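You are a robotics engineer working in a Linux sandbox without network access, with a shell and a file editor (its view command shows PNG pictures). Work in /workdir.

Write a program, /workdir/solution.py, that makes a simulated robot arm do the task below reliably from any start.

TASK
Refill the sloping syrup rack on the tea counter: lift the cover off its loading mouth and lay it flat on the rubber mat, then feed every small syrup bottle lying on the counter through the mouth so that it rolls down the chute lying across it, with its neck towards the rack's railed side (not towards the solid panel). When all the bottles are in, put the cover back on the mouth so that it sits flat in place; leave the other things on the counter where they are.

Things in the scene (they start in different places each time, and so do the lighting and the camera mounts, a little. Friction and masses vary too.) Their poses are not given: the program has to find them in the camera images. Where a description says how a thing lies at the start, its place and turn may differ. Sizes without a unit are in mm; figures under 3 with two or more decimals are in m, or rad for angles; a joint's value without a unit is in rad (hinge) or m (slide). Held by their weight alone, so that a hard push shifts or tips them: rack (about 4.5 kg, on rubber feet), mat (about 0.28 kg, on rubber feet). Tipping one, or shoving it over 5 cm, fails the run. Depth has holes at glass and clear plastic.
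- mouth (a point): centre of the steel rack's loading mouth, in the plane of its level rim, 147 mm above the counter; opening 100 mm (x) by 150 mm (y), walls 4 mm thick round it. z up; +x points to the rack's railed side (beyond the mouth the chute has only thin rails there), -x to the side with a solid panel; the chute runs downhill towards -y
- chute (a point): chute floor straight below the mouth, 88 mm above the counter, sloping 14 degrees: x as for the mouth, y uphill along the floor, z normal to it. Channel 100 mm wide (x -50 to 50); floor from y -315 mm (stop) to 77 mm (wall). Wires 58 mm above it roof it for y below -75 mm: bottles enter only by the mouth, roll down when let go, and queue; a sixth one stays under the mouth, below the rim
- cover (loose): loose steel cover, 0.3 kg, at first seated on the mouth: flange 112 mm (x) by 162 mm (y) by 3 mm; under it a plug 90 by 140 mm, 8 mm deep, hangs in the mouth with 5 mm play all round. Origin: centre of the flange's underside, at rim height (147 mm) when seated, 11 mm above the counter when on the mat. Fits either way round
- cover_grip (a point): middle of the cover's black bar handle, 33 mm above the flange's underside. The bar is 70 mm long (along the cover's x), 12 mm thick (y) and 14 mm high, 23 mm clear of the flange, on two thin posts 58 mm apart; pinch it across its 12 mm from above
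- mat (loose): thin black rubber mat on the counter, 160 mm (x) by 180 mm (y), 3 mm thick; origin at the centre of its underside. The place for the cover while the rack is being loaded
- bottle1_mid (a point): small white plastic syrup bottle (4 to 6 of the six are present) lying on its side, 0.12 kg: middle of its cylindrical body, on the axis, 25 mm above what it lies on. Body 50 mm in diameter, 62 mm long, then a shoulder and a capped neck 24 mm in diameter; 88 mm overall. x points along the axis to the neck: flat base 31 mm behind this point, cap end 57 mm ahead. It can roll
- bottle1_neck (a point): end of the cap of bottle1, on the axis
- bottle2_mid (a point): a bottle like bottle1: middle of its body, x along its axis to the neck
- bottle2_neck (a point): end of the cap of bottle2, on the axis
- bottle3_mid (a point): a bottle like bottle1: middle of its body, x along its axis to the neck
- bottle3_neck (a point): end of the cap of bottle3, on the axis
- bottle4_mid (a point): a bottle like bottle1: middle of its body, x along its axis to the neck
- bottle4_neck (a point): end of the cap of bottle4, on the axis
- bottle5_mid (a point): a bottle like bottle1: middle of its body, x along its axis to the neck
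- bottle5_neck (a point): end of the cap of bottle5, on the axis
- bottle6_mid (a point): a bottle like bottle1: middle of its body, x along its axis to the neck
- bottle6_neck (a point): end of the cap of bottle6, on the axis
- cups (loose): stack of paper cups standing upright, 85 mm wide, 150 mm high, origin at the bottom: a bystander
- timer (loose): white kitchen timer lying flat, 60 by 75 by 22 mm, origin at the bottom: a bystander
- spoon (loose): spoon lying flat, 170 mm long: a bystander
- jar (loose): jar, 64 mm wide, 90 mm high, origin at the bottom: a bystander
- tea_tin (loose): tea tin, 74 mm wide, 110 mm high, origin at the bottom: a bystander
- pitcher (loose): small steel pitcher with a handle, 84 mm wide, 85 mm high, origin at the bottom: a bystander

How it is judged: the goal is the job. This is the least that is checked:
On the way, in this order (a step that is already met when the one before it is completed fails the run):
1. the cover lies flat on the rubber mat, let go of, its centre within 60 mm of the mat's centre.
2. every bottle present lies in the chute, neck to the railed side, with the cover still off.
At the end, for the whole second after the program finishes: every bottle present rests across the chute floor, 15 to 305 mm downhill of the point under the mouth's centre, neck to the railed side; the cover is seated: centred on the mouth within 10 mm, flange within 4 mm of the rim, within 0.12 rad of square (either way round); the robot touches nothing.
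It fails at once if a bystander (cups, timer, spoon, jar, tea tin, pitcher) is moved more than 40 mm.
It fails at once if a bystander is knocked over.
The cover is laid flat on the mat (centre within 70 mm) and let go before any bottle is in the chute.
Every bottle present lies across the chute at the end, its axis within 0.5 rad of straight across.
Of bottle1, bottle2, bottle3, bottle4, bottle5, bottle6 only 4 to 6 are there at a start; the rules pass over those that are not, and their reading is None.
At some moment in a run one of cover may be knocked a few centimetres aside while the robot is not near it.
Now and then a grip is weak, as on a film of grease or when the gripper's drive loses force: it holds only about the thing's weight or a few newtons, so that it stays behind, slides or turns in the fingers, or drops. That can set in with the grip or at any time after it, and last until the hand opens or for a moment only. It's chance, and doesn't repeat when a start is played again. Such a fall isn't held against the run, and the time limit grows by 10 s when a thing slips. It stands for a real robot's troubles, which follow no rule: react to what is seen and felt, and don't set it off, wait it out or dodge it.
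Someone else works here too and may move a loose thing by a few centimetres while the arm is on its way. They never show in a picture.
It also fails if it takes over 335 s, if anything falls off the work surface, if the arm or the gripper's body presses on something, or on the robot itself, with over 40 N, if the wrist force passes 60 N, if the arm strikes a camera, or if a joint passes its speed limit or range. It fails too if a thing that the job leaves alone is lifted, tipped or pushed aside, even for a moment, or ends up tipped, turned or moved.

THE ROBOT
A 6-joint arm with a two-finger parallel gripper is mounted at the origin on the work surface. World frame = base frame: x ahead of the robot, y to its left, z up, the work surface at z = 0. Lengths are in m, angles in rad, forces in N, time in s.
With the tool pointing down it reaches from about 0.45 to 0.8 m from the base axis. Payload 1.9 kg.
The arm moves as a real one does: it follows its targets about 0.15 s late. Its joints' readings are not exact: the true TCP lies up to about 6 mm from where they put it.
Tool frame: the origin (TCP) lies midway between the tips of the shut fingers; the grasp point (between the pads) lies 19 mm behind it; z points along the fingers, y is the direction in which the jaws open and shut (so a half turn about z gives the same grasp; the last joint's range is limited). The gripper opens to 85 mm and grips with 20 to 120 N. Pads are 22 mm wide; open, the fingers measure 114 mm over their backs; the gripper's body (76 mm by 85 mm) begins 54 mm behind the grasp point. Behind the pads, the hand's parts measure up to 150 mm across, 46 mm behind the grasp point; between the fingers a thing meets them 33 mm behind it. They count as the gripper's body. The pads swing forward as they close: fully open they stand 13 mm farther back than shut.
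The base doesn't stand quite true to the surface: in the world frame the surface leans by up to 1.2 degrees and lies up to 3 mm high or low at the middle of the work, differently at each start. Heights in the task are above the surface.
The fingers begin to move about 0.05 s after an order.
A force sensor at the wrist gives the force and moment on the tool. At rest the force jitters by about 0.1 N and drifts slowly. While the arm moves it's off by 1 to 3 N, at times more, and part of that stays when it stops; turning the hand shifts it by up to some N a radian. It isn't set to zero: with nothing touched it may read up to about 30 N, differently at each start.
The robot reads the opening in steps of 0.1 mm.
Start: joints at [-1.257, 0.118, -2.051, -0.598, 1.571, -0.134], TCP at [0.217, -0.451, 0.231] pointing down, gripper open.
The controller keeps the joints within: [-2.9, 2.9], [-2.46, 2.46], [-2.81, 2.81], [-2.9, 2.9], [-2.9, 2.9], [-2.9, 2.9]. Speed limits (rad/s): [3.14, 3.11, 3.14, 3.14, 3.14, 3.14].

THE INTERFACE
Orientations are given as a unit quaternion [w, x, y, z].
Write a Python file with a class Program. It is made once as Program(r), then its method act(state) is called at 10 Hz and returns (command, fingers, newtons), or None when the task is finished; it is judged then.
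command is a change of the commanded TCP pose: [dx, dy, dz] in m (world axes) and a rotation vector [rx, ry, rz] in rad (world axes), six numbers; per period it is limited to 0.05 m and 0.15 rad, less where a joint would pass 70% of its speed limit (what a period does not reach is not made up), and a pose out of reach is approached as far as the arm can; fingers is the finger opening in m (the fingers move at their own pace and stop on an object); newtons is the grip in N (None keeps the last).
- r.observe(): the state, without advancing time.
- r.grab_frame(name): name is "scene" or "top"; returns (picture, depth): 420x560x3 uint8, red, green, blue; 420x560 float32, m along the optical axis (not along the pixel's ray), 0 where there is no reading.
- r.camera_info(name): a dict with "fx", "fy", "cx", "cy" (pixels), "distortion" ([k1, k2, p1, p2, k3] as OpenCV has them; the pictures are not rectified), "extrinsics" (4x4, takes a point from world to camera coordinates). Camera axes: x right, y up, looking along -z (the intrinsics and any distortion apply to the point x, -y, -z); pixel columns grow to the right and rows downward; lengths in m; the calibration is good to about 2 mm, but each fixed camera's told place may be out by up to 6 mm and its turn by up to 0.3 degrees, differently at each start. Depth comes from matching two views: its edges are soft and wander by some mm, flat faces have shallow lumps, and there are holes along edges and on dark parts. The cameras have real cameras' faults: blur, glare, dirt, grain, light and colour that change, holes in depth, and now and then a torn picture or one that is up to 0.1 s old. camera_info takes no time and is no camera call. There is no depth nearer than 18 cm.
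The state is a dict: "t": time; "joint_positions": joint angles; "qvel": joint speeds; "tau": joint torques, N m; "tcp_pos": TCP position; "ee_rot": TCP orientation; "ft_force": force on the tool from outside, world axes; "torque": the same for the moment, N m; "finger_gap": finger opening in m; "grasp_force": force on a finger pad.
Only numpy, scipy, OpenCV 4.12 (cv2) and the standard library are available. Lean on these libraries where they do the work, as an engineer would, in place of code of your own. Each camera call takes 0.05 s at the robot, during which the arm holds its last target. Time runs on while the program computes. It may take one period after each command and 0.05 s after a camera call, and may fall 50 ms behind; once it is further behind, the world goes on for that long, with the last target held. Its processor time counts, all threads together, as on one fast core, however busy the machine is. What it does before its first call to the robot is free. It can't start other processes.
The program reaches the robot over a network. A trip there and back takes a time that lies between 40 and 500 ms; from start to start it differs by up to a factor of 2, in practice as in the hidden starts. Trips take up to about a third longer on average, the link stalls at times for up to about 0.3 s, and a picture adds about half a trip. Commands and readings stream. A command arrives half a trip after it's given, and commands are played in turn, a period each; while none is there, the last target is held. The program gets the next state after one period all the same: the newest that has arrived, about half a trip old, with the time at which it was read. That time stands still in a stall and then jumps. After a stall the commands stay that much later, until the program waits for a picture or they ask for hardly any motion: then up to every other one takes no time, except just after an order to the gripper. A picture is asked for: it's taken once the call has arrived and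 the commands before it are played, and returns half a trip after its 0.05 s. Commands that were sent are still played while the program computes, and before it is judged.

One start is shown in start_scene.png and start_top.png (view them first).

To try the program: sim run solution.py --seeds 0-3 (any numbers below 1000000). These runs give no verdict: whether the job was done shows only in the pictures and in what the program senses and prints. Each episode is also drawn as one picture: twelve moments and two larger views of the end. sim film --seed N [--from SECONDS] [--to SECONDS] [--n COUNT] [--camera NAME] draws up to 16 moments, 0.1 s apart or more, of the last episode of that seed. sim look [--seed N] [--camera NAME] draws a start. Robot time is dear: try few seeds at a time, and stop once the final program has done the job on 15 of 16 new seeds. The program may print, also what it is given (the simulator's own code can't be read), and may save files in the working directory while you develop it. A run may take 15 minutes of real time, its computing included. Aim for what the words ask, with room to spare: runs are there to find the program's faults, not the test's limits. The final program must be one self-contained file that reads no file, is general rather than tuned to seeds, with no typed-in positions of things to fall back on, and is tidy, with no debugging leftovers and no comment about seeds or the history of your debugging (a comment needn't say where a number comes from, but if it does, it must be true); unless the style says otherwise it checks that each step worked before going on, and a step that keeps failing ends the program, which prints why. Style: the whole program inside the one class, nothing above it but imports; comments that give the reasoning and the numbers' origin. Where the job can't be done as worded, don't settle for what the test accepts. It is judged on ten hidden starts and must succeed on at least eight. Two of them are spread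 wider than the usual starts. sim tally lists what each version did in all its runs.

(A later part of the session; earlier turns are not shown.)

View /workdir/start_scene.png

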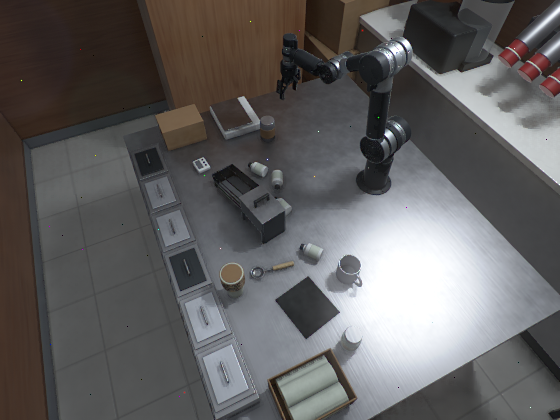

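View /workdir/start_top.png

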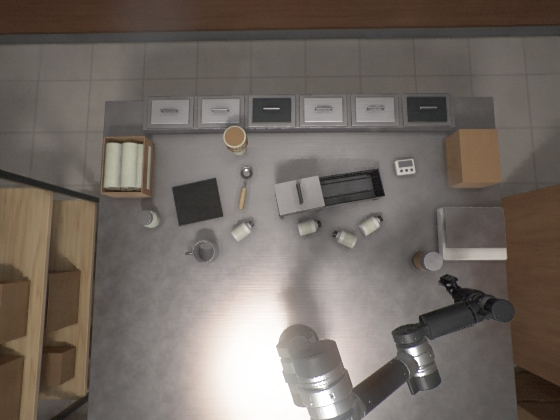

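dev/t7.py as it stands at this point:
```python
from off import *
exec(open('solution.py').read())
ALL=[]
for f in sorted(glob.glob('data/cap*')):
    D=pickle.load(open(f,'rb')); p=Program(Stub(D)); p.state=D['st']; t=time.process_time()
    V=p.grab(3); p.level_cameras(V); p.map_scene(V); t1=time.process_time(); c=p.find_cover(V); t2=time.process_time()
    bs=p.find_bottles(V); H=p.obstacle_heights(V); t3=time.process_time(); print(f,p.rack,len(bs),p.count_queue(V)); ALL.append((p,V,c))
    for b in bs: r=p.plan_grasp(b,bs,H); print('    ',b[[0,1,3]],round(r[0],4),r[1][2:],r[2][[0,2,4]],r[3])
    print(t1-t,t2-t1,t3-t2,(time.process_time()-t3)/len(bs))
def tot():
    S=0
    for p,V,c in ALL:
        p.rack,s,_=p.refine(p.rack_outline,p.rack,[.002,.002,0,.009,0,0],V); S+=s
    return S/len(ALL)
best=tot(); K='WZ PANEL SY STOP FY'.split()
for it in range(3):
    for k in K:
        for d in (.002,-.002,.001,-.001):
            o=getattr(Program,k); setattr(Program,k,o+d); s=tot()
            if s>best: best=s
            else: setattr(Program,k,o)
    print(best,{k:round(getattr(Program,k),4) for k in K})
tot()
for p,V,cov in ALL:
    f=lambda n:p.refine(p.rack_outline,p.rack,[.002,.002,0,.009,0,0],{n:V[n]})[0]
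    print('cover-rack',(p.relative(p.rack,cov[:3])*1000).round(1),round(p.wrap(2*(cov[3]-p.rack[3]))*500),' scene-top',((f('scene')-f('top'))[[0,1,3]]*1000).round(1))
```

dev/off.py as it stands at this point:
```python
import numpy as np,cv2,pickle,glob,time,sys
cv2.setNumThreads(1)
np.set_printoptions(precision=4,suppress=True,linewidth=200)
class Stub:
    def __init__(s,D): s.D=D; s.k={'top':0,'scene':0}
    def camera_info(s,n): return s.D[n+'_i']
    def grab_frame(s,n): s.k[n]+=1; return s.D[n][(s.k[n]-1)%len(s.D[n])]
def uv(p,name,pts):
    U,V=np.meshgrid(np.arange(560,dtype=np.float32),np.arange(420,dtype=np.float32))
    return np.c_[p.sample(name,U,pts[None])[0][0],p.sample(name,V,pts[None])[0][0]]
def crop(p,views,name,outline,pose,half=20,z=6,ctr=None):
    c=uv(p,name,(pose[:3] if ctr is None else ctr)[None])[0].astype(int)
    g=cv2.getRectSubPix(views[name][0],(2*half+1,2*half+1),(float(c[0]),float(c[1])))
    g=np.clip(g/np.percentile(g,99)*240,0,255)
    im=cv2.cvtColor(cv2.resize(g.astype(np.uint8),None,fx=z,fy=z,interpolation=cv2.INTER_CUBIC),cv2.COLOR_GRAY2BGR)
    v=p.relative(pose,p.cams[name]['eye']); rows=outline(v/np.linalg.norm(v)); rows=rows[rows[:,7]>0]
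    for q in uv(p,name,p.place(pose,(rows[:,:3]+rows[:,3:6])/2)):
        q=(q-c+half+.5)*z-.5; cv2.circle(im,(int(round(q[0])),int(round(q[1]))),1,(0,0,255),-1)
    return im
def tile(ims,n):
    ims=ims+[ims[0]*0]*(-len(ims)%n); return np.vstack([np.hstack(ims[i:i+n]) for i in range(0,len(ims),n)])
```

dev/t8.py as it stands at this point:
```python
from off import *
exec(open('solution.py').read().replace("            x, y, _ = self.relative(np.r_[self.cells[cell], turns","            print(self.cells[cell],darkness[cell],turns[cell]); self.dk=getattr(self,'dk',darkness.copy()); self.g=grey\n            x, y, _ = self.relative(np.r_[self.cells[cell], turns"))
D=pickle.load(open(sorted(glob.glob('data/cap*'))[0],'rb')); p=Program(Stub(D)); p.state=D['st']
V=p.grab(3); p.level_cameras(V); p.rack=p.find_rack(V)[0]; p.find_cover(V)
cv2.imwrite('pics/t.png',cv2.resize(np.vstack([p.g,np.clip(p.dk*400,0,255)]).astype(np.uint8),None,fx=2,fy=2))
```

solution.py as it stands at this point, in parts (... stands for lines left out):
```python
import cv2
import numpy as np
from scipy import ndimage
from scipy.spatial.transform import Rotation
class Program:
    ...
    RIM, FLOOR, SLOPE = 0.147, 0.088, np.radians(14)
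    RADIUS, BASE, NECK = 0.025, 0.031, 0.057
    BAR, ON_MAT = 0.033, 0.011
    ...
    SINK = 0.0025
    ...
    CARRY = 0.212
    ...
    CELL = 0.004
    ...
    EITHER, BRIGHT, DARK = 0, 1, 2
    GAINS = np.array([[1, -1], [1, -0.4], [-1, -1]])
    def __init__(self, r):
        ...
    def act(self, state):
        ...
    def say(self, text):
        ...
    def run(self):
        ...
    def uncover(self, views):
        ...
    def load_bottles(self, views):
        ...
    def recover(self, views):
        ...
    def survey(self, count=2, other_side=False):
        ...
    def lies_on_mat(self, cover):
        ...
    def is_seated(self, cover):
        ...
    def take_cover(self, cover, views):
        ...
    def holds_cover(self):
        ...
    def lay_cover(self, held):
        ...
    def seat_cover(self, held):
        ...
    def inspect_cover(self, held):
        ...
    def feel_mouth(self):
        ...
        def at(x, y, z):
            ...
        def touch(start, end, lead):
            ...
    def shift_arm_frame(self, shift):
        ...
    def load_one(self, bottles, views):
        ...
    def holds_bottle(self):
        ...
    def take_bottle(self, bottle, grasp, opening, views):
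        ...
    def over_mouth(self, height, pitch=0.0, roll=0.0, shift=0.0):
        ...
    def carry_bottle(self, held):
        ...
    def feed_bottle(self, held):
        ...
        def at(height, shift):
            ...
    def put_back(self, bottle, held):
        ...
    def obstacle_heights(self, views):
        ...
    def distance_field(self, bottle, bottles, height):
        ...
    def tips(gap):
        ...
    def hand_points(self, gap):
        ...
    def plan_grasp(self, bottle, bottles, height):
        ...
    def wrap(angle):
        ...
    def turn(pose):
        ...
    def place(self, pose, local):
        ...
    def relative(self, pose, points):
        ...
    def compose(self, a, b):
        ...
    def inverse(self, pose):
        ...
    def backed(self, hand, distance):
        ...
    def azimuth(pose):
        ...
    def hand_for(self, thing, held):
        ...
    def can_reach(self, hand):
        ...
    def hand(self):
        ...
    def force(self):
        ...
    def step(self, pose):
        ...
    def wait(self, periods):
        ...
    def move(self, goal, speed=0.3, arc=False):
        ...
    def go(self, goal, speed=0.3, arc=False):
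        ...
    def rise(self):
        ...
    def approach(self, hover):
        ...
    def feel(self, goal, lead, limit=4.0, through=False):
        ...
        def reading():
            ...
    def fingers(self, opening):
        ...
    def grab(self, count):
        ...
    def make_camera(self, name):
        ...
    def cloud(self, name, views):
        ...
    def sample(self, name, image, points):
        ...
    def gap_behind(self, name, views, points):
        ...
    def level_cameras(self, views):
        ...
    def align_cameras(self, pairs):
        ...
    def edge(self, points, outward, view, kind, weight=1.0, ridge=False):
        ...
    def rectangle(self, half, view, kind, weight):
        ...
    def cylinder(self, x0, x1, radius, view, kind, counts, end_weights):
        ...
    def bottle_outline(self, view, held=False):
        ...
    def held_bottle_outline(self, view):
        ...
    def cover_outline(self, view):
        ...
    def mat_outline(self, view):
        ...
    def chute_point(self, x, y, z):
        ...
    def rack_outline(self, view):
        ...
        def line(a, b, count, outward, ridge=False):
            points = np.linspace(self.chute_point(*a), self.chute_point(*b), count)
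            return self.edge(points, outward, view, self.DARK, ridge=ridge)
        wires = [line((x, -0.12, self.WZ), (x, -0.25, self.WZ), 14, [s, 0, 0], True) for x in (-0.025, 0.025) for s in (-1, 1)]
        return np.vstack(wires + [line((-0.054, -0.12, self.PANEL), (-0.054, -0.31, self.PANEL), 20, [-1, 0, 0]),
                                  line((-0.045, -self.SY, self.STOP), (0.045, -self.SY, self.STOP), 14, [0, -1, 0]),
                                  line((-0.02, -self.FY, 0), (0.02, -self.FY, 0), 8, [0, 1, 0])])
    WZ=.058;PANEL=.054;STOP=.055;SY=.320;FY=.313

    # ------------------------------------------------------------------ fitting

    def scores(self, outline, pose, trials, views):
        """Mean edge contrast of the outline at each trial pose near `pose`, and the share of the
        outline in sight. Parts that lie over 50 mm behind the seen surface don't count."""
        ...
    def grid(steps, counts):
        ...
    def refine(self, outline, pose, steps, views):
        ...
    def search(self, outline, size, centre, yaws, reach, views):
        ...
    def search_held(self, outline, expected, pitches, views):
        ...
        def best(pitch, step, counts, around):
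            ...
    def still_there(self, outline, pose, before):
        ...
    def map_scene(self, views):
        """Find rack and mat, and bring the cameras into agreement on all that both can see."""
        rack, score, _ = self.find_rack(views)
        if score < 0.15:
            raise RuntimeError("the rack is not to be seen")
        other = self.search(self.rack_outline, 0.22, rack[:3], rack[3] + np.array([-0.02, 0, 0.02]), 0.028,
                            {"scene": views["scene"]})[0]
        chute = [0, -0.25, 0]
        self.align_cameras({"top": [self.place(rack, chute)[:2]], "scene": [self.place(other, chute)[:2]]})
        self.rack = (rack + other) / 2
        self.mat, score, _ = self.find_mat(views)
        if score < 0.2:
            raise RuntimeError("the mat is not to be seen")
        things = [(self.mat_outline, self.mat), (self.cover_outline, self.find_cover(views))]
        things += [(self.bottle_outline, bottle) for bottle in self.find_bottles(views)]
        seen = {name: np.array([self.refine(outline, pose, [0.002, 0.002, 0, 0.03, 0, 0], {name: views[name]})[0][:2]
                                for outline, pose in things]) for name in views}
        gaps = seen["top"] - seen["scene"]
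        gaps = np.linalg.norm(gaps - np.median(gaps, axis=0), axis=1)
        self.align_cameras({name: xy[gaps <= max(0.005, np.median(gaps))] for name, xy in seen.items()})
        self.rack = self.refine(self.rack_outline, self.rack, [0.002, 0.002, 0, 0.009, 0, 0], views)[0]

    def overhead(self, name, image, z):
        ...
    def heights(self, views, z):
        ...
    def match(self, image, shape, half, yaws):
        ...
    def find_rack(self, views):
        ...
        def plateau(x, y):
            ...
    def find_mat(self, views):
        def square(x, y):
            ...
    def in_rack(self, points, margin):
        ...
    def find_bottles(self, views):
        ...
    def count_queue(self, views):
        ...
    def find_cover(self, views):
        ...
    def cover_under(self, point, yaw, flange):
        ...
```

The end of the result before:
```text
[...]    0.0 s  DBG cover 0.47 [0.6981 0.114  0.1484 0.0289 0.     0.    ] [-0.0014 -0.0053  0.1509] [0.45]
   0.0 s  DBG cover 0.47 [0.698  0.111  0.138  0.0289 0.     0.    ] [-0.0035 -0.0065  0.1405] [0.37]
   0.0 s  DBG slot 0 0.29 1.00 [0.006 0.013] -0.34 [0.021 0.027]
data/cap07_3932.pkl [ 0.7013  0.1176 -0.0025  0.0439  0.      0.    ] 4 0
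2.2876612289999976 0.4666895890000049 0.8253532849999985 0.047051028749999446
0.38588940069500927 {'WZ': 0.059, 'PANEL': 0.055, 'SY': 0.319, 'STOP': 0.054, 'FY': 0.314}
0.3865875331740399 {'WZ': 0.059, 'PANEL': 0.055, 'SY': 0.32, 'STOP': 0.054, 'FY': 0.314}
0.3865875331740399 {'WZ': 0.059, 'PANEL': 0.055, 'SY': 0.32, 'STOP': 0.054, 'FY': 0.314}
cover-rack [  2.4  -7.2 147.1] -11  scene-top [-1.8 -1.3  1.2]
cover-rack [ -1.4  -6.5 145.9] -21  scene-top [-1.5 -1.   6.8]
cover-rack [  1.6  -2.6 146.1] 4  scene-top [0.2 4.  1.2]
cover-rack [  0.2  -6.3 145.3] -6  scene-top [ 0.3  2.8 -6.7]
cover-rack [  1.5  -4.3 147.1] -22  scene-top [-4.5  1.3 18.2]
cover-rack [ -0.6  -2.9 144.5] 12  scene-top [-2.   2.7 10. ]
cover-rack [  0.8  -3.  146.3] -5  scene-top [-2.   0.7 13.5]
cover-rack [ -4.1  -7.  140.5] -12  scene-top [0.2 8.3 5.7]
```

```bash
cd /workdir; python3 - <<'E'
s=open('solution.py').read()
s=s.replace('''        gaps = np.linalg.norm(gaps - np.median(gaps, axis=0), axis=1)
        self.align_cameras({name: xy[gaps <= max(0.005, np.median(gaps))] for name, xy in seen.items()})
''','''        votes = (np.linalg.norm(gaps - np.median(gaps, axis=0), axis=1) < 0.008).astype(int)
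        votes[:2] += 2  # the long straight edges of mat and cover are the surest
        self.align_cameras({name: np.repeat(xy, votes, axis=0) for name, xy in seen.items()})
''').replace("WZ=.058;PANEL=.054;STOP=.055;SY=.320;FY=.313","WZ=.060;PANEL=.056;STOP=.054;SY=.316;FY=.310")
open('solution.py','w').write(s)
E
cat > dev/wrap.txt <<'E'

import pickle as _pk
_P = Program
class Program(_P):
    def grab(self, count):
        v = _P.grab(self, count)
        if not hasattr(self, 'fh'):
            self.fh = open('/workdir/data/run_%d.pkl' % abs(int(self.state['ft_force'][0]*1e3)), 'wb'); self.say('log ' + self.fh.name)
            _pk.dump(('info', {n: self.r.camera_info(n) for n in self.cams}), self.fh)
        _pk.dump(('grab', self.state, count, {n: (a.astype(np.float16), b.astype(np.float16) if count == 1 else b) for n, (a, b) in v.items()},
                  {n: {k: x for k, x in c.items() if k != 'rays'} for n, c in self.cams.items()},
                  {k: getattr(self, k, None) for k in ('rack', 'mat', 'lean', 'origin', 'target')}), self.fh)
        return v
    def act(self, state):
        c = _P.act(self, state)
        _pk.dump(('tick', state, self.hand(), self.target, self.opening), self.fh); self.fh.flush()
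        return c
E
cat > dev/go.sh <<'E'
cd /workdir; cat solution.py dev/wrap.txt > dev/logged.py; sim run dev/logged.py --seeds $1
E
OMP_NUM_THREADS=1 python3 dev/t7.py | tail -9; sh dev/go.sh 0-1
```

```text
0.3868686062355481 {'WZ': 0.059, 'PANEL': 0.055, 'SY': 0.316, 'STOP': 0.054, 'FY': 0.31}
cover-rack [  1.8  -3.3 146.8] -10  scene-top [-1.2 -0.5 -1.2]
cover-rack [ -1.1  -1.8 146.5] -20  scene-top [-0.7 -1.2  3.3]
cover-rack [  1.8   2.  148.3] 4  scene-top [-1.5  3.   2.3]
cover-rack [  0.5  -3.5 146.4] -16  scene-top [-0.7  3.5 -0. ]
cover-rack [  2.   -0.9 146.1] -19  scene-top [-3.3  1.7 14.7]
cover-rack [ -1.5   1.1 145.4] 16  scene-top [ 1.   2.3 -4.5]
cover-rack [ -0.3  -0.  146.4] 1  scene-top [-2.7  3.5 13.4]
cover-rack [ -2.9  -2.6 146.4] -21  scene-top [-0.5  4.2 -0. ]
seed 0: ran (191.54 s, 8.76 s of it while the program computed)
  peaks (forces smoothed over 0.04 s; joint_speed as a share of its limit): {'wrist_N': 22.42, 'joint_speed': 0.49}; upsets: ['cover knocked at 43.5 s']
  printed:
       0.0 s  log /workdir/data/run_4737.pkl
       0.0 s  DBG cover 0.45 [ 6.3780e-01 -1.7000e-03  1.4840e-01  3.0976e+00  0.0000e+00  0.0000e+00] [0.0022 0.003  0.1509] [0.43]
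       0.0 s  DBG cover 0.45 [ 6.3780e-01 -2.8000e-03  1.4600e-01  3.1028e+00  0.0000e+00  0.0000e+00] [0.0017 0.0019 0.1485] [0.43]
       7.5 s  DBG there 0.40 0.46 0.65 [0.0005 0.0002 0.    ]
      22.5 s  DBG laid 0.52 0.53 [0.002  0.001  0.     0.0083 0.     0.    ]
      42.6 s  DBG mouth -0.0020 0.0031 0.0000
      45.9 s  DBG slot 0 0.24 1.00 [0.007 0.022] -0.36 [0.026 0.029]
      45.9 s  0 in the chute, 4 on the counter
      45.9 s  DBG plan 0.0120 [ 0.506 -0.402  0.01  -0.599  0.     0.   ] [-0.002  0.     0.015  0.     0.     0.   ] 0.078
      51.3 s  DBG there 0.51 0.49 0.75 [-0.001  -0.0003  0.0225]
      61.6 s  DBG held 0.46 [0.0012 0.     0.0018] 0.00 gap 0.0483
      68.2 s  DBG feed True -0.0332 0
      72.5 s  DBG slot 0 0.54 1.00 [0.002 0.004] 0.10 [-0.02  -0.025]
      72.5 s  DBG slot 1 0.34 1.00 [ 0.003 -0.023] -0.24 [0.027 0.044]
      72.5 s  1 in the chute, 3 on the counter
      72.5 s  DBG plan 0.0120 [ 0.522  0.196  0.01  -1.272  0.     0.   ] [-0.002  0.     0.015  0.     0.     0.   ] 0.078
      79.2 s  DBG there 0.27 0.36 0.81 [ 0.0005 -0.0012  0.1725]
      89.8 s  DBG held 0.48 [ 0.0006 -0.      0.0012] 0.00 gap 0.0483
      97.1 s  DBG feed True -0.0332 0
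     101.4 s  DBG slot 0 0.48 0.94 [0.001 0.005] 0.20 [-0.018 -0.035]
     101.4 s  DBG slot 1 0.42 1.00 [0.009 0.007] -0.04 [-0.021 -0.018]
     101.4 s  DBG slot 2 0.32 1.00 [ 0.009 -0.023] -0.56 [0.031 0.04 ]
     101.4 s  2 in the chute, 2 on the counter
     101.4 s  DBG plan 0.0088 [ 0.305  0.313  0.014 -0.228  0.239  0.309] [-0.002  0.     0.011  0.    -0.25   0.   ] 0.078
     108.1 s  DBG there 0.40 0.40 0.73 [-0.0005 -0.0003  0.03  ]
     120.0 s  DBG held 0.51 [0. 0. 0.] 0.00 gap 0.0482
     126.9 s  DBG feed True -0.0332 0
     131.1 s  DBG slot 0 0.51 0.92 [0.001 0.006] 0.24 [-0.02  -0.028]
     131.1 s  DBG slot 1 0.38 0.95 [0.002 0.006] 0.32 [-0.021 -0.02 ]
     131.1 s  DBG slot 2 0.46 0.99 [ 0.007 -0.001] -0.27 [-0.022 -0.017]
     131.1 s  DBG slot 3 0.30 1.00 [ 0.001 -0.023] 0.05 [0.024 0.012]
     131.1 s  3 in the chute, 1 on the counter
     131.1 s  DBG plan -0.0015 [ 0.544 -0.037  0.016  1.741  0.    -0.45 ] [-0.01  0.    0.01  0.    0.    0.  ] 0.063
     137.9 s  DBG there 0.53 0.54 0.89 [-0.0022 -0.0003 -0.045 ]
     150.3 s  DBG held 0.42 [ 0.      0.     -0.0006] 0.00 gap 0.0481
     156.9 s  DBG feed True -0.0332 0
     161.2 s  DBG slot 0 0.51 0.93 [0.001 0.005] 0.23 [-0.016 -0.034]
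     161.2 s  DBG slot 1 0.40 0.91 [0.002 0.005] 0.32 [-0.019 -0.021]
     161.2 s  DBG slot 2 0.41 0.91 [0.001 0.009] 0.14 [-0.023 -0.025]
     161.2 s  DBG slot 3 0.44 0.97 [0.006 0.002] -0.36 [-0.024 -0.041]
     161.2 s  DBG slot 4 0.16 0.99 [0.005 0.006] -0.24 [0.016 0.038]
     161.2 s  4 in the chute, 0 on the counter
     161.2 s  DBG cover 0.44 [0.5931 0.308  0.0116 2.8226 0.     0.    ] [-0.0583  0.3102  0.0141] [0.43]
     169.0 s  DBG there 0.39 0.45 0.71 [0. 0. 0.]
     177.9 s  DBG held cover 0.38 [ 0.      0.      0.0012 -0.      0.     -0.    ] [0.     0.     0.0005 0.0026 0.     0.    ]
     183.9 s  DBG seat 0.0033314690577798123
     187.7 s  DBG cover 0.43 [ 0.6364 -0.0043  0.1464  3.1026  0.      0.    ] [0.0002 0.0003 0.1489] [0.42]
     187.7 s  done
seed 1: ran (261.2 s, 7.71 s of it while the program computed)
  peaks (forces smoothed over 0.04 s; joint_speed as a share of its limit): {'wrist_N': 18.35, 'joint_speed': 0.39}; upsets: ['cover knocked at 35.9 s']
  printed:
       0.0 s  log /workdir/data/run_1362.pkl
       0.0 s  DBG cover 0.43 [0.5283 0.129  0.1488 0.2737 0.     0.    ] [ 0.0007 -0.0026  0.1513] [0.41, 0.19]
       0.0 s  DBG cover 0.43 [0.528  0.1279 0.1446 0.2787 0.     0.    ] [ 0.0007 -0.0041  0.1471] [0.42, 0.19]
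       7.3 s  DBG there 0.36 0.43 0.68 [-0.0005  0.0003 -0.015 ]
      22.3 s  DBG laid 0.52 0.62 [ 0.      0.0038  0.     -0.0043  0.      0.    ]
      41.4 s  DBG mouth -0.0063 -0.0066 -0.0030
      45.0 s  DBG slot 0 0.22 1.00 [0.008 0.021] -0.20 [0.025 0.032]
      45.0 s  0 in the chute, 4 on the counter
      45.0 s  DBG plan 0.0120 [ 0.523 -0.295  0.01  -1.037  0.     0.   ] [-0.002  0.     0.015  0.     0.     0.   ] 0.078
      50.7 s  DBG there 0.45 0.49 0.90 [-0.0007  0.0005  0.0036]
      61.2 s  DBG held 0.40 [-0.0024 -0.      0.0054] 0.00 gap 0.0483
      68.0 s  DBG feed True -0.0332 0
      72.5 s  DBG slot 0 0.59 1.00 [0.006 0.004] -0.07 [-0.02  -0.024]
      72.5 s  DBG slot 1 0.36 1.00 [ 0.016 -0.023] 0.10 [0.024 0.032]
      72.5 s  1 in the chute, 3 on the counter
      72.5 s  DBG plan 0.0120 [0.363 0.255 0.01  1.674 0.    0.   ] [-0.002  0.     0.015  0.     0.     0.   ] 0.078
      79.5 s  DBG there 0.44 0.46 0.70 [-0.001  -0.0008 -0.03  ]
      90.7 s  DBG held 0.47 [ 0.0036  0.     -0.0114] 0.00 gap 0.0470
      90.7 s  DBG held 0.48 [ 0.0036  0.     -0.0114] 0.00 gap 0.0470
      99.5 s  DBG feed False -0.0278 0
     104.0 s  DBG slot 0 0.48 0.98 [0.006 0.003] -0.05 [-0.02  -0.018]
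     104.0 s  DBG slot 1 0.49 1.00 [0.006 0.   ] -0.01 [-0.023 -0.017]
     104.0 s  DBG slot 2 0.24 1.00 [0.015 0.013] -0.50 [0.028 0.037]
     104.0 s  2 in the chute, 2 on the counter
     104.0 s  DBG plan 0.0120 [ 0.486 -0.435  0.01  -1.169  0.     0.   ] [-0.002  0.     0.015  0.     0.     0.   ] 0.078
     108.8 s  DBG there 0.41 0.46 0.93 [ 0.    -0.001 -0.03 ]
     119.8 s  DBG held 0.41 [-0.0036  0.      0.0048] 0.00 gap 0.0484
     126.6 s  DBG feed True -0.0332 0
     131.1 s  DBG slot 0 0.49 0.97 [0.006 0.003] -0.06 [-0.019 -0.028]
     131.1 s  DBG slot 1 0.40 1.00 [ 0.008 -0.008] -0.04 [-0.024 -0.018]
     131.1 s  DBG slot 2 0.46 1.00 [ 0.001 -0.002] -0.07 [-0.023 -0.024]
     131.1 s  DBG slot 3 0.22 0.99 [0.008 0.022] 0.14 [0.027 0.034]
     131.1 s  3 in the chute, 1 on the counter
     131.1 s  DBG plan 0.0120 [ 0.432  0.037  0.01  -0.093  0.     0.   ] [-0.002  0.     0.015  0.     0.     0.   ] 0.078
     136.4 s  DBG there 0.27 0.38 0.45 [-0.0042 -0.0027  0.0225]
     136.4 s  DBG there 0.32 0.41 0.50 [-0.0045 -0.002   0.015 ]
     146.6 s  DBG held 0.45 [-0.0006 -0.      0.0036] 0.00 gap 0.0483
     153.5 s  DBG feed True -0.0332 0
     158.0 s  DBG slot 0 0.48 0.97 [0.006 0.003] -0.06 [-0.023 -0.017]
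     158.0 s  DBG slot 1 0.40 1.00 [ 0.008 -0.008] -0.05 [-0.022 -0.018]
     158.0 s  DBG slot 2 0.40 0.94 [-0.     0.002] -0.01 [-0.018 -0.027]
     158.0 s  DBG slot 3 0.39 0.98 [-0.    -0.004] 0.01 [-0.021 -0.023]
     158.0 s  DBG slot 4 0.12 1.00 [-0.007  0.004] -0.16 [0.021 0.015]
     158.0 s  4 in the chute, 0 on the counter
     158.0 s  DBG cover 0.47 [ 0.5364  0.3427  0.0111 -0.07    0.      0.    ] [0.0706 0.1987 0.0136] [0.45]
     165.4 s  DBG there 0.43 0.47 0.60 [-0.0012 -0.0007  0.0111]
     173.8 s  DBG held cover 0.21 [-0.0006 -0.      0.0024 -0.      0.     -0.    ] [-0.00052 -0.00574  0.00052  0.       0.       0.     ]
     179.1 s  DBG seat 0.004570238466648169
     182.9 s  DBG seat 0.004556182278495996
     185.4 s  DBG seat 0.011503232058726554
     189.1 s  DBG seat 0.004649501767182568
     193.0 s  DBG seat 0.004502081208437786
     196.9 s  DBG cover 0.41 [0.5253 0.1214 0.1427 0.2863 0.     0.    ] [-0.0032 -0.0103  0.1452] [0.4]
     202.5 s  DBG there 0.35 0.39 0.63 [-0.0018 -0.0012 -0.015 ]
     209.8 s  DBG held cover 0.27 [ 0.0006  0.      0.0084 -0.      0.      0.    ] [-0.00074 -0.00298 -0.00274 -0.0024   0.       0.     ]
     214.5 s  DBG seat 0.00824099302326281
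     217.7 s  DBG seat 0.008221533663864716
     220.9 s  DBG seat 0.008251373867651707
     227.8 s  DBG seat 0.009250225485192998
     231.7 s  DBG seat 0.00815200998013238
     235.7 s  DBG cover 0.40 [0.5258 0.1244 0.1433 0.2889 0.     0.    ] [-0.0018 -0.0075  0.1458] [0.38]
     241.0 s  DBG there 0.31 0.38 0.65 [-0.002   0.0003 -0.0336]
     248.2 s  DBG held cover 0.22 [ 0.0006  0.      0.003  -0.      0.      0.    ] [ 0.001   -0.004   -0.00024 -0.005    0.       0.     ]
     253.4 s  DBG seat 0.0026222530854153325
     257.4 s  DBG cover 0.40 [0.527  0.1284 0.1424 0.2863 0.     0.    ] [ 0.0005 -0.004   0.1449] [0.39]
     257.4 s  done
seed 0 drawn, picture: /workdir/pics/film_12_0.png
seed 1 drawn, picture: /workdir/pics/film_12_1.png
2 run
```

View /workdir/pics/film_12_0.png

```bash
cd /workdir; cat >> dev/off.py <<'E'
def load(f,Program):
    R=[]
    with open(f,'rb') as h:
        try:
            while 1: R.append(pickle.load(h))
        except Exception: pass
    p=Program(Stub({n+'_i':i for n,i in R[0][1].items()}))
    G=[r for r in R if r[0]=='grab']; T=[r for r in R if r[0]=='tick']
    def use(t):
        g=min(G,key=lambda g:abs(g[1]['t']-t)) if isinstance(t,float) else G[t]
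        p.state=g[1]
        for n in p.cams: p.cams[n].update(g[4][n])
        for k,v in g[5].items(): setattr(p,k,v)
        return {n:(a.astype(np.float32),b.astype(np.float32)) for n,(a,b) in g[3].items()}
    return p,G,T,use
E
cat > dev/t9.py <<'E'
from off import *
exec(open('solution.py').read())
ims=[]
p,G,T,use=load('data/run_4737.pkl',Program)
for t in (72.5,161.2):
    V=use(t); ims+=[crop(p,V,n,p.rack_outline,p.rack,55,4,p.place(p.rack,[0,-.12,.08])) for n in V]
p,G,T,use=load('data/run_1362.pkl',Program)
for t in (45.,158.):
    V=use(t); ims+=[crop(p,V,n,p.rack_outline,p.rack,55,4,p.place(p.rack,[0,-.12,.08])) for n in V]
    print(p.rack, p.refine(p.rack_outline,p.rack,[.002,.002,0,.009,0,0],V))
for t in (173.8,209.8):
    V=use(t); ims+=[crop(p,V,n,p.cover_outline,p.compose(p.hand(),[0,0,-.016,0,0,0]),55,4) for n in V]
cv2.imwrite('pics/t.png',tile(ims,4))
for r in T:
    s=r[1]
    if 166<s['t']<171.5 or 177.5<s['t']<179.3: print('%.1f'%s['t'],(r[2][:3]*1000).round(1),((r[3]-r[2])[:3]*1000).round(1),s['ft_force'].round(1),round(s['finger_gap']*1000,1))
E
python3 dev/t9.py
```

View /workdir/pics/t.png

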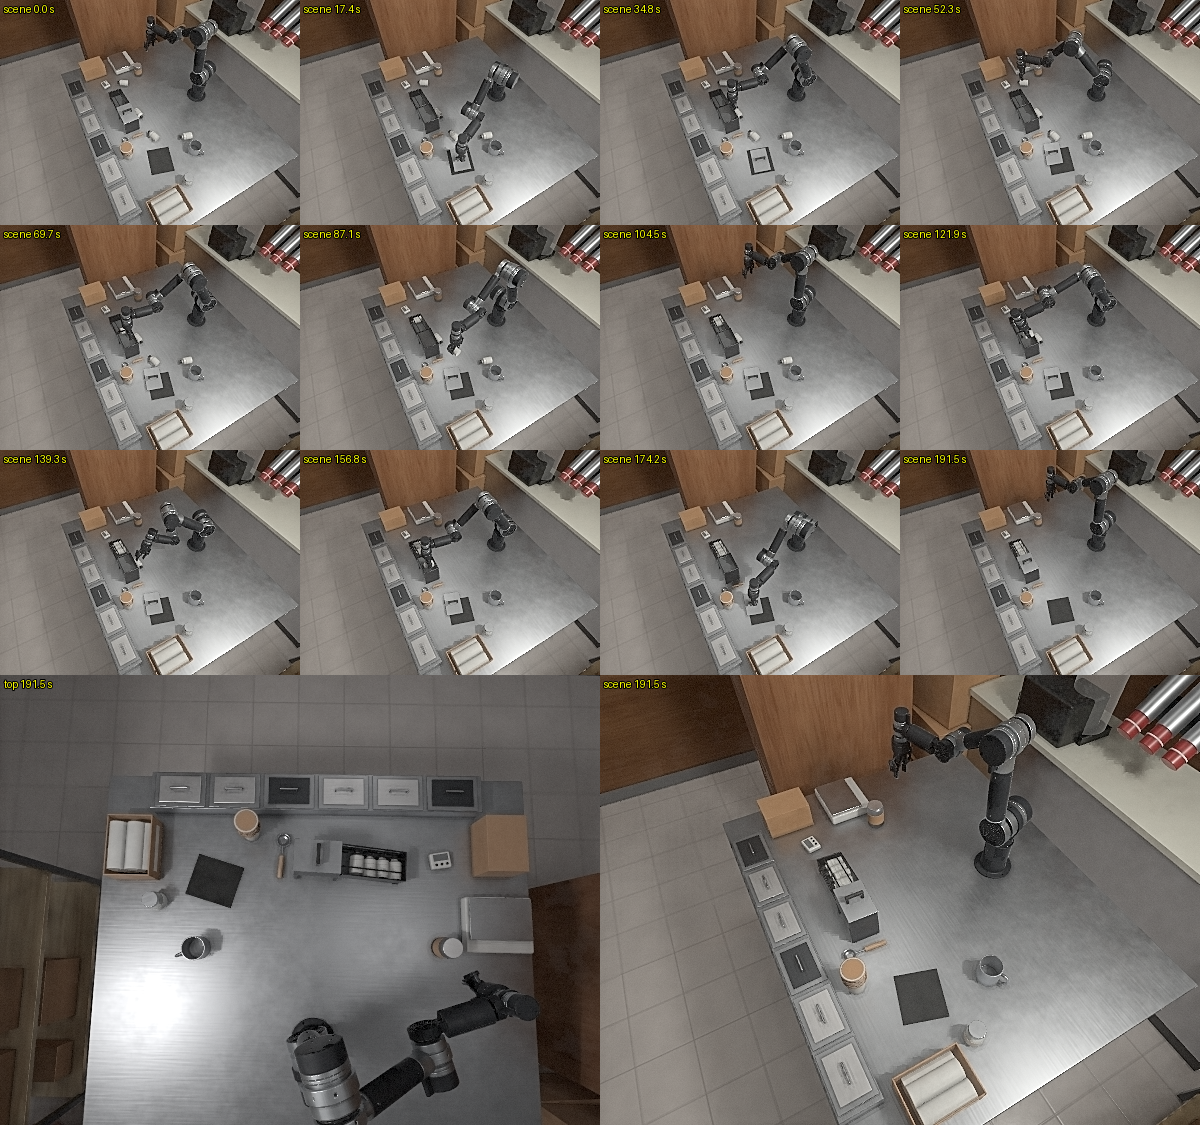

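```text
[ 0.5261  0.1316 -0.0025  0.288   0.      0.    ] (array([ 0.5254,  0.1321, -0.0025,  0.2891,  0.    ,  0.    ]), np.float64(0.38831782572324147), np.float64(1.0000000051020408))
[ 0.5254  0.1321 -0.0025  0.2891  0.      0.    ] (array([ 0.5246,  0.1301, -0.0025,  0.296 ,  0.    ,  0.    ]), np.float64(0.4335321303792123), np.float64(0.9183673520408163))
166.2 [536.5 342.5  87.6] [ -0.1   0.2 -19.5] [ 1.7 -8.1 -3.7] 50.0
166.3 [536.5 342.5  87.6] [ -0.1   0.2 -33. ] [ 1.6 -8.2 -3.8] 50.0
166.4 [536.7 342.6  87.2] [ -0.3   0.1 -38.1] [ 1.8 -8.3 -3.4] 50.0
166.5 [537.2 342.8  82.8] [ -0.8  -0.1 -33.8] [ 0.6 -8.4 -3.2] 50.0
166.6 [537.  342.6  72.9] [ -0.6   0.1 -23.8] [ 1.4 -8.8 -3.3] 50.0
166.7 [536.4 342.3  61.8] [ -0.    0.5 -12.7] [ 2.3 -7.9 -3.1] 50.0
166.8 [535.5 342.   50.7] [ 0.9  0.7 -1.6] [ 1.3 -7.9 -3.8] 50.0
166.9 [535.7 342.3  48.8] [0.7 0.5 0.3] [ 1.8 -8.1 -4.2] 50.0
167.0 [536.2 342.5  49.3] [ 0.2  0.2 -1.5] [ 1.5 -7.8 -3.7] 50.0
167.1 [536.2 342.5  49.3] [ 0.2  0.2 -2.9] [ 1.4 -8.1 -3.9] 50.0
167.2 [536.3 342.5  49.3] [ 0.2  0.2 -4.3] [ 1.7 -7.9 -4. ] 50.0
167.3 [536.3 342.6  49.4] [ 0.1  0.2 -5.7] [ 1.8 -7.8 -3.7] 50.0
167.4 [536.7 342.8  49.5] [-0.3 -0.  -6. ] [ 1.9 -8.  -3.9] 50.0
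167.5 [536.7 342.7  47.9] [-0.3  0.  -5.8] [ 2.  -7.6 -4. ] 50.0
167.6 [536.6 342.7  46.4] [-0.2  0.1 -5.6] [ 1.9 -8.2 -3.5] 50.0
167.7 [536.6 342.7  45.1] [-0.2  0.1 -5.6] [ 2.3 -7.9 -4. ] 50.0
167.8 [536.6 342.6  44.4] [-0.1  0.1 -6. ] [ 1.9 -7.8 -4.1] 50.0
167.9 [536.7 342.7  43.4] [-0.3  0.  -6. ] [ 1.9 -7.7 -4. ] 50.0
168.0 [536.7 342.7  42.3] [-0.3  0.  -6. ] [ 1.9 -8.  -3.7] 50.0
168.1 [536.5 342.6  41. ] [-0.1  0.1 -6. ] [ 2.1 -7.6 -3.9] 50.0
168.2 [536.4 342.5  39.6] [ 0.   0.2 -5.8] [ 1.6 -7.7 -4. ] 50.0
168.3 [536.4 342.5  38.6] [-0.   0.2 -6. ] [ 1.2 -8.1 -3.5] 50.0
168.4 [536.5 342.5  37.5] [-0.1  0.2 -6. ] [ 2.2 -8.3 -3.6] 50.0
168.5 [536.5 342.5  36.5] [-0.1  0.2 -6. ] [ 1.5 -8.  -3.3] 50.0
168.6 [536.5 342.5  35.2] [-0.1  0.2 -6. ] [ 1.4 -8.2 -3.2] 50.0
168.7 [536.5 342.5  34. ] [-0.1  0.2 -6. ] [ 1.5 -7.6 -3.7] 50.0
168.8 [536.5 342.5  32.7] [-0.1  0.2 -5.6] [ 1.6 -8.2 -4. ] 50.0
168.9 [536.5 342.5  31.5] [-0.1  0.2 -4.5] [ 1.4 -8.3 -3.8] 50.0
169.0 [536.5 342.5  30.8] [-0.1  0.2 -3.7] [ 1.4 -8.2 -3.5] 50.0
169.1 [536.5 342.5  29.4] [-0.1  0.3 -2.3] [ 1.8 -8.5 -3.8] 50.0
169.2 [536.4 342.4  28.1] [-0.   0.3 -1. ] [ 1.5 -8.5 -3.6] 50.0
169.3 [536.4 342.4  27.5] [ 0.   0.3 -0.5] [ 1.6 -7.9 -3.8] 50.0
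169.4 [536.4 342.4  27.5] [-0.   0.3 -0.5] [ 1.6 -8.  -3.7] 50.0
169.5 [536.5 342.4  27.6] [-0.   0.3 -0.5] [ 1.7 -8.  -3.8] 47.6
169.6 [536.5 342.4  27.6] [-0.   0.3 -0.5] [ 1.8 -8.  -3.7] 35.5
169.7 [536.4 342.4  27.6] [-0.   0.3 -0.5] [ 1.8 -8.1 -3.4] 24.1
169.8 [536.5 342.4  27.6] [-0.   0.3 -0.5] [ 1.9 -8.  -3.6] 24.0
169.9 [536.5 342.4  27.6] [-0.   0.3 -0.5] [ 1.9 -8.  -3.3] 24.0
170.0 [536.5 342.4  27.6] [-0.   0.3 -0.5] [ 1.7 -7.9 -3.5] 22.6
170.1 [536.5 342.5  27.6] [-0.   0.2 -0.5] [ 2.  -8.4 -4.1] 18.0
170.2 [536.5 342.5  27.6] [-0.   0.2 -0.5] [ 1.7 -8.1 -3.7] 18.0
170.3 [536.5 342.5  27.6] [-0.   0.2 -0.5] [ 1.7 -8.3 -3.6] 18.0
170.4 [536.4 342.6  27.7] [-0.   0.1 -0.6] [ 1.1 -6.  -2.1] 14.5
170.5 [536.5 342.7  27.7] [-0.   0.1 -0.6] [ 0.9 -8.6  1.7] 11.4
170.6 [536.4 342.7  27.7] [-0.   0.1 -0.6] [ 0.7 -8.5  1.3] 11.4
170.7 [536.4 342.7  27.7] [-0.   0.1 -0.6] [ 0.7 -8.7  1.6] 11.4
170.8 [536.4 342.7  27.7] [-0.   0.1 -0.6] [ 0.6 -8.6  1.6] 11.4
170.9 [536.4 342.7  27.7] [-0.   0.1 -0.6] [ 0.8 -8.9  1.4] 11.4
171.0 [536.5 342.7  27.8] [-0.1  0.1  2.2] [-2.  -9.9  5.5] 10.7
171.1 [536.5 342.7  27.8] [-0.1  0.   9.3] [-1.4 -9.9  5.7] 10.7
171.2 [536.5 342.7  27.8] [-0.1  0.1 16.4] [-1.6 -9.7  5.9] 10.7
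171.3 [536.5 342.7  27.8] [-0.1  0.1 19.3] [-1.7 -9.7  5.8] 10.7
171.4 [536.5 342.7  27.9] [-0.1  0.1 24.2] [ 2.2 -8.  -5.6] 10.7
171.5 [535.6 342.3  29.3] [ 0.8  0.5 37. ] [ 1.4 -8.9 -8.5] 10.7
177.5 [526.1 131.8 168.3] [-0.1  0.5 -3.5] [ 1.9 -7.9 -7.1] 10.7
177.6 [526.1 131.8 167.7] [-0.2  0.5 -3.5] [ 1.8 -8.1 -6.7] 10.7
177.7 [526.1 131.8 167.1] [-0.1  0.5 -3.5] [ 1.7 -8.2 -6.7] 10.7
177.8 [526.1 131.8 166.4] [-0.1  0.5 -3.5] [ 1.6 -7.6 -7.1] 10.7
177.9 [526.1 131.8 166. ] [-0.2  0.5 -3.5] [ 1.5 -8.1 -6.9] 10.7
178.0 [526.1 131.8 165.4] [-0.2  0.5 -3.5] [ 1.6 -8.4 -7. ] 10.7
178.1 [526.1 131.8 164.8] [-0.1  0.5 -3.5] [ 1.4 -8.1 -7.1] 10.7
178.2 [526.1 131.8 164.1] [-0.2  0.5 -3.5] [ 1.5 -8.  -6.5] 10.7
178.3 [526.3 131.8 163.7] [-0.3  0.5 -3.5] [ 1.4 -8.  -5.6] 10.7
178.4 [526.4 131.8 163.5] [-0.4  0.5 -3.5] [ 1.  -8.4 -4.5] 10.7
178.5 [526.5 131.8 163. ] [-0.6  0.5  0. ] [ 1.5 -8.4 -3. ] 10.7
178.6 [526.7 131.8 162.5] [-0.7  0.5  0.5] [ 1.1 -9.1 -1. ] 10.7
178.7 [526.8 131.8 162.1] [-0.8  0.5  0.9] [ 1.5 -9.   0.7] 10.7
178.8 [526.9 131.9 162. ] [-1.   0.4  1.1] [ 0.1 -8.1  3.1] 10.7
178.9 [527.  131.9 162. ] [-1.   0.4  1.1] [ 0.3 -8.5  3.2] 10.7
179.0 [526.9 131.9 162. ] [-1.   0.4  1.1] [ 1.3 -8.3  5.6] 10.7
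179.1 [526.7 131.8 162. ] [-0.7  0.5  5.6] [ 3.2 -8.   4.7] 10.7
179.2 [526.5 131.8 162. ] [-0.6  0.5 10.1] [ 3.5 -8.1  4.5] 10.7
179.3 [526.5 131.8 162. ] [ 1.3  1.  10.1] [ 3.5 -8.1  4.7] 10.7
```

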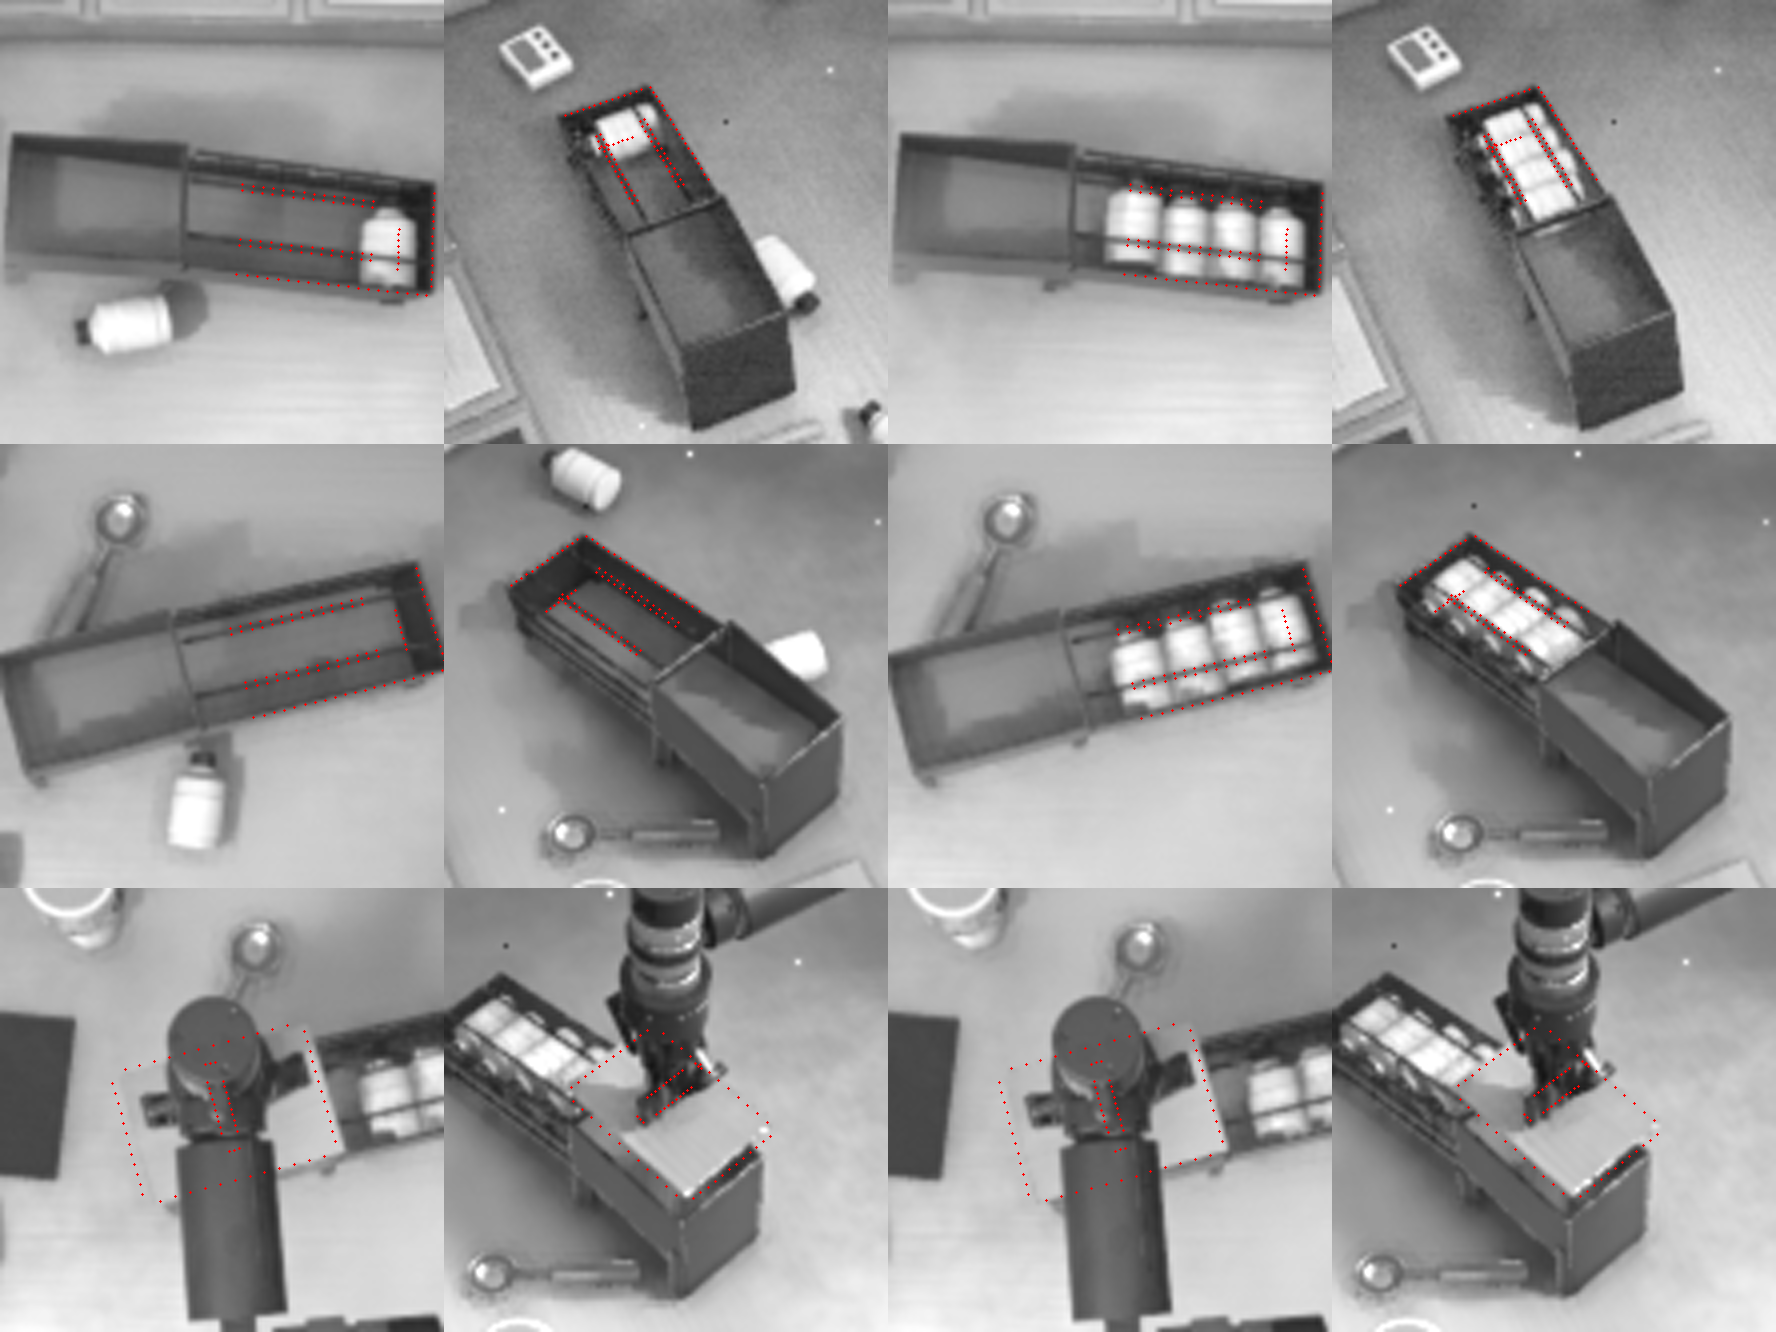

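```bash
cd /workdir; cat > dev/t9.py <<'E'
from off import *
exec(open('solution.py').read())
ims=[]
for f,t in (('data/run_4737.pkl',45.9),('data/run_1362.pkl',45.)):
    p,G,T,use=load(f,Program); V=use(t)
    for n in V:
        X,Y=np.meshgrid(np.arange(.07,-.07,-.0004),np.arange(.1,-.1,-.0004),indexing='ij')
        g=p.sample(n,V[n][0],p.place(p.rack,np.c_[X.ravel(),Y.ravel(),X.ravel()*0+.147]).reshape(*X.shape,3))[0]
        im=cv2.cvtColor(np.clip(g/g.max()*255,0,255).astype(np.uint8),cv2.COLOR_GRAY2BGR)
        for x in (-.054,-.05,.05,.054): im[int((.07-x)/.0004),::12]=(0,0,255)
        for y in (-.079,-.075,.075,.079): im[::12,int((.1-y)/.0004)]=(0,0,255)
        ims.append(im)
    V=use(0.); 
    V=use(t); r=p.rack
    for n in V:
        o=[]
        for sl in (np.s_[76:90],np.s_[90:]):
            tr=r+np.c_[p.turn(r).apply(np.outer(np.arange(-12,13)*.001,[0,1,0])),np.zeros((25,3))]
            o.append(p.scores(lambda v:p.rack_outline(v)[sl],r,tr,{n:V[n]})[0].argmax()-12)
        print(n,'stop top, foot',o)
cv2.imwrite('pics/t.png',tile(ims,2))
E
python3 dev/t9.py
```

View /workdir/pics/t.png

```text
top stop top, foot [np.int64(0), np.int64(0)]
scene stop top, foot [np.int64(0), np.int64(2)]
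top stop top, foot [np.int64(-2), np.int64(-2)]
scene stop top, foot [np.int64(1), np.int64(0)]
```

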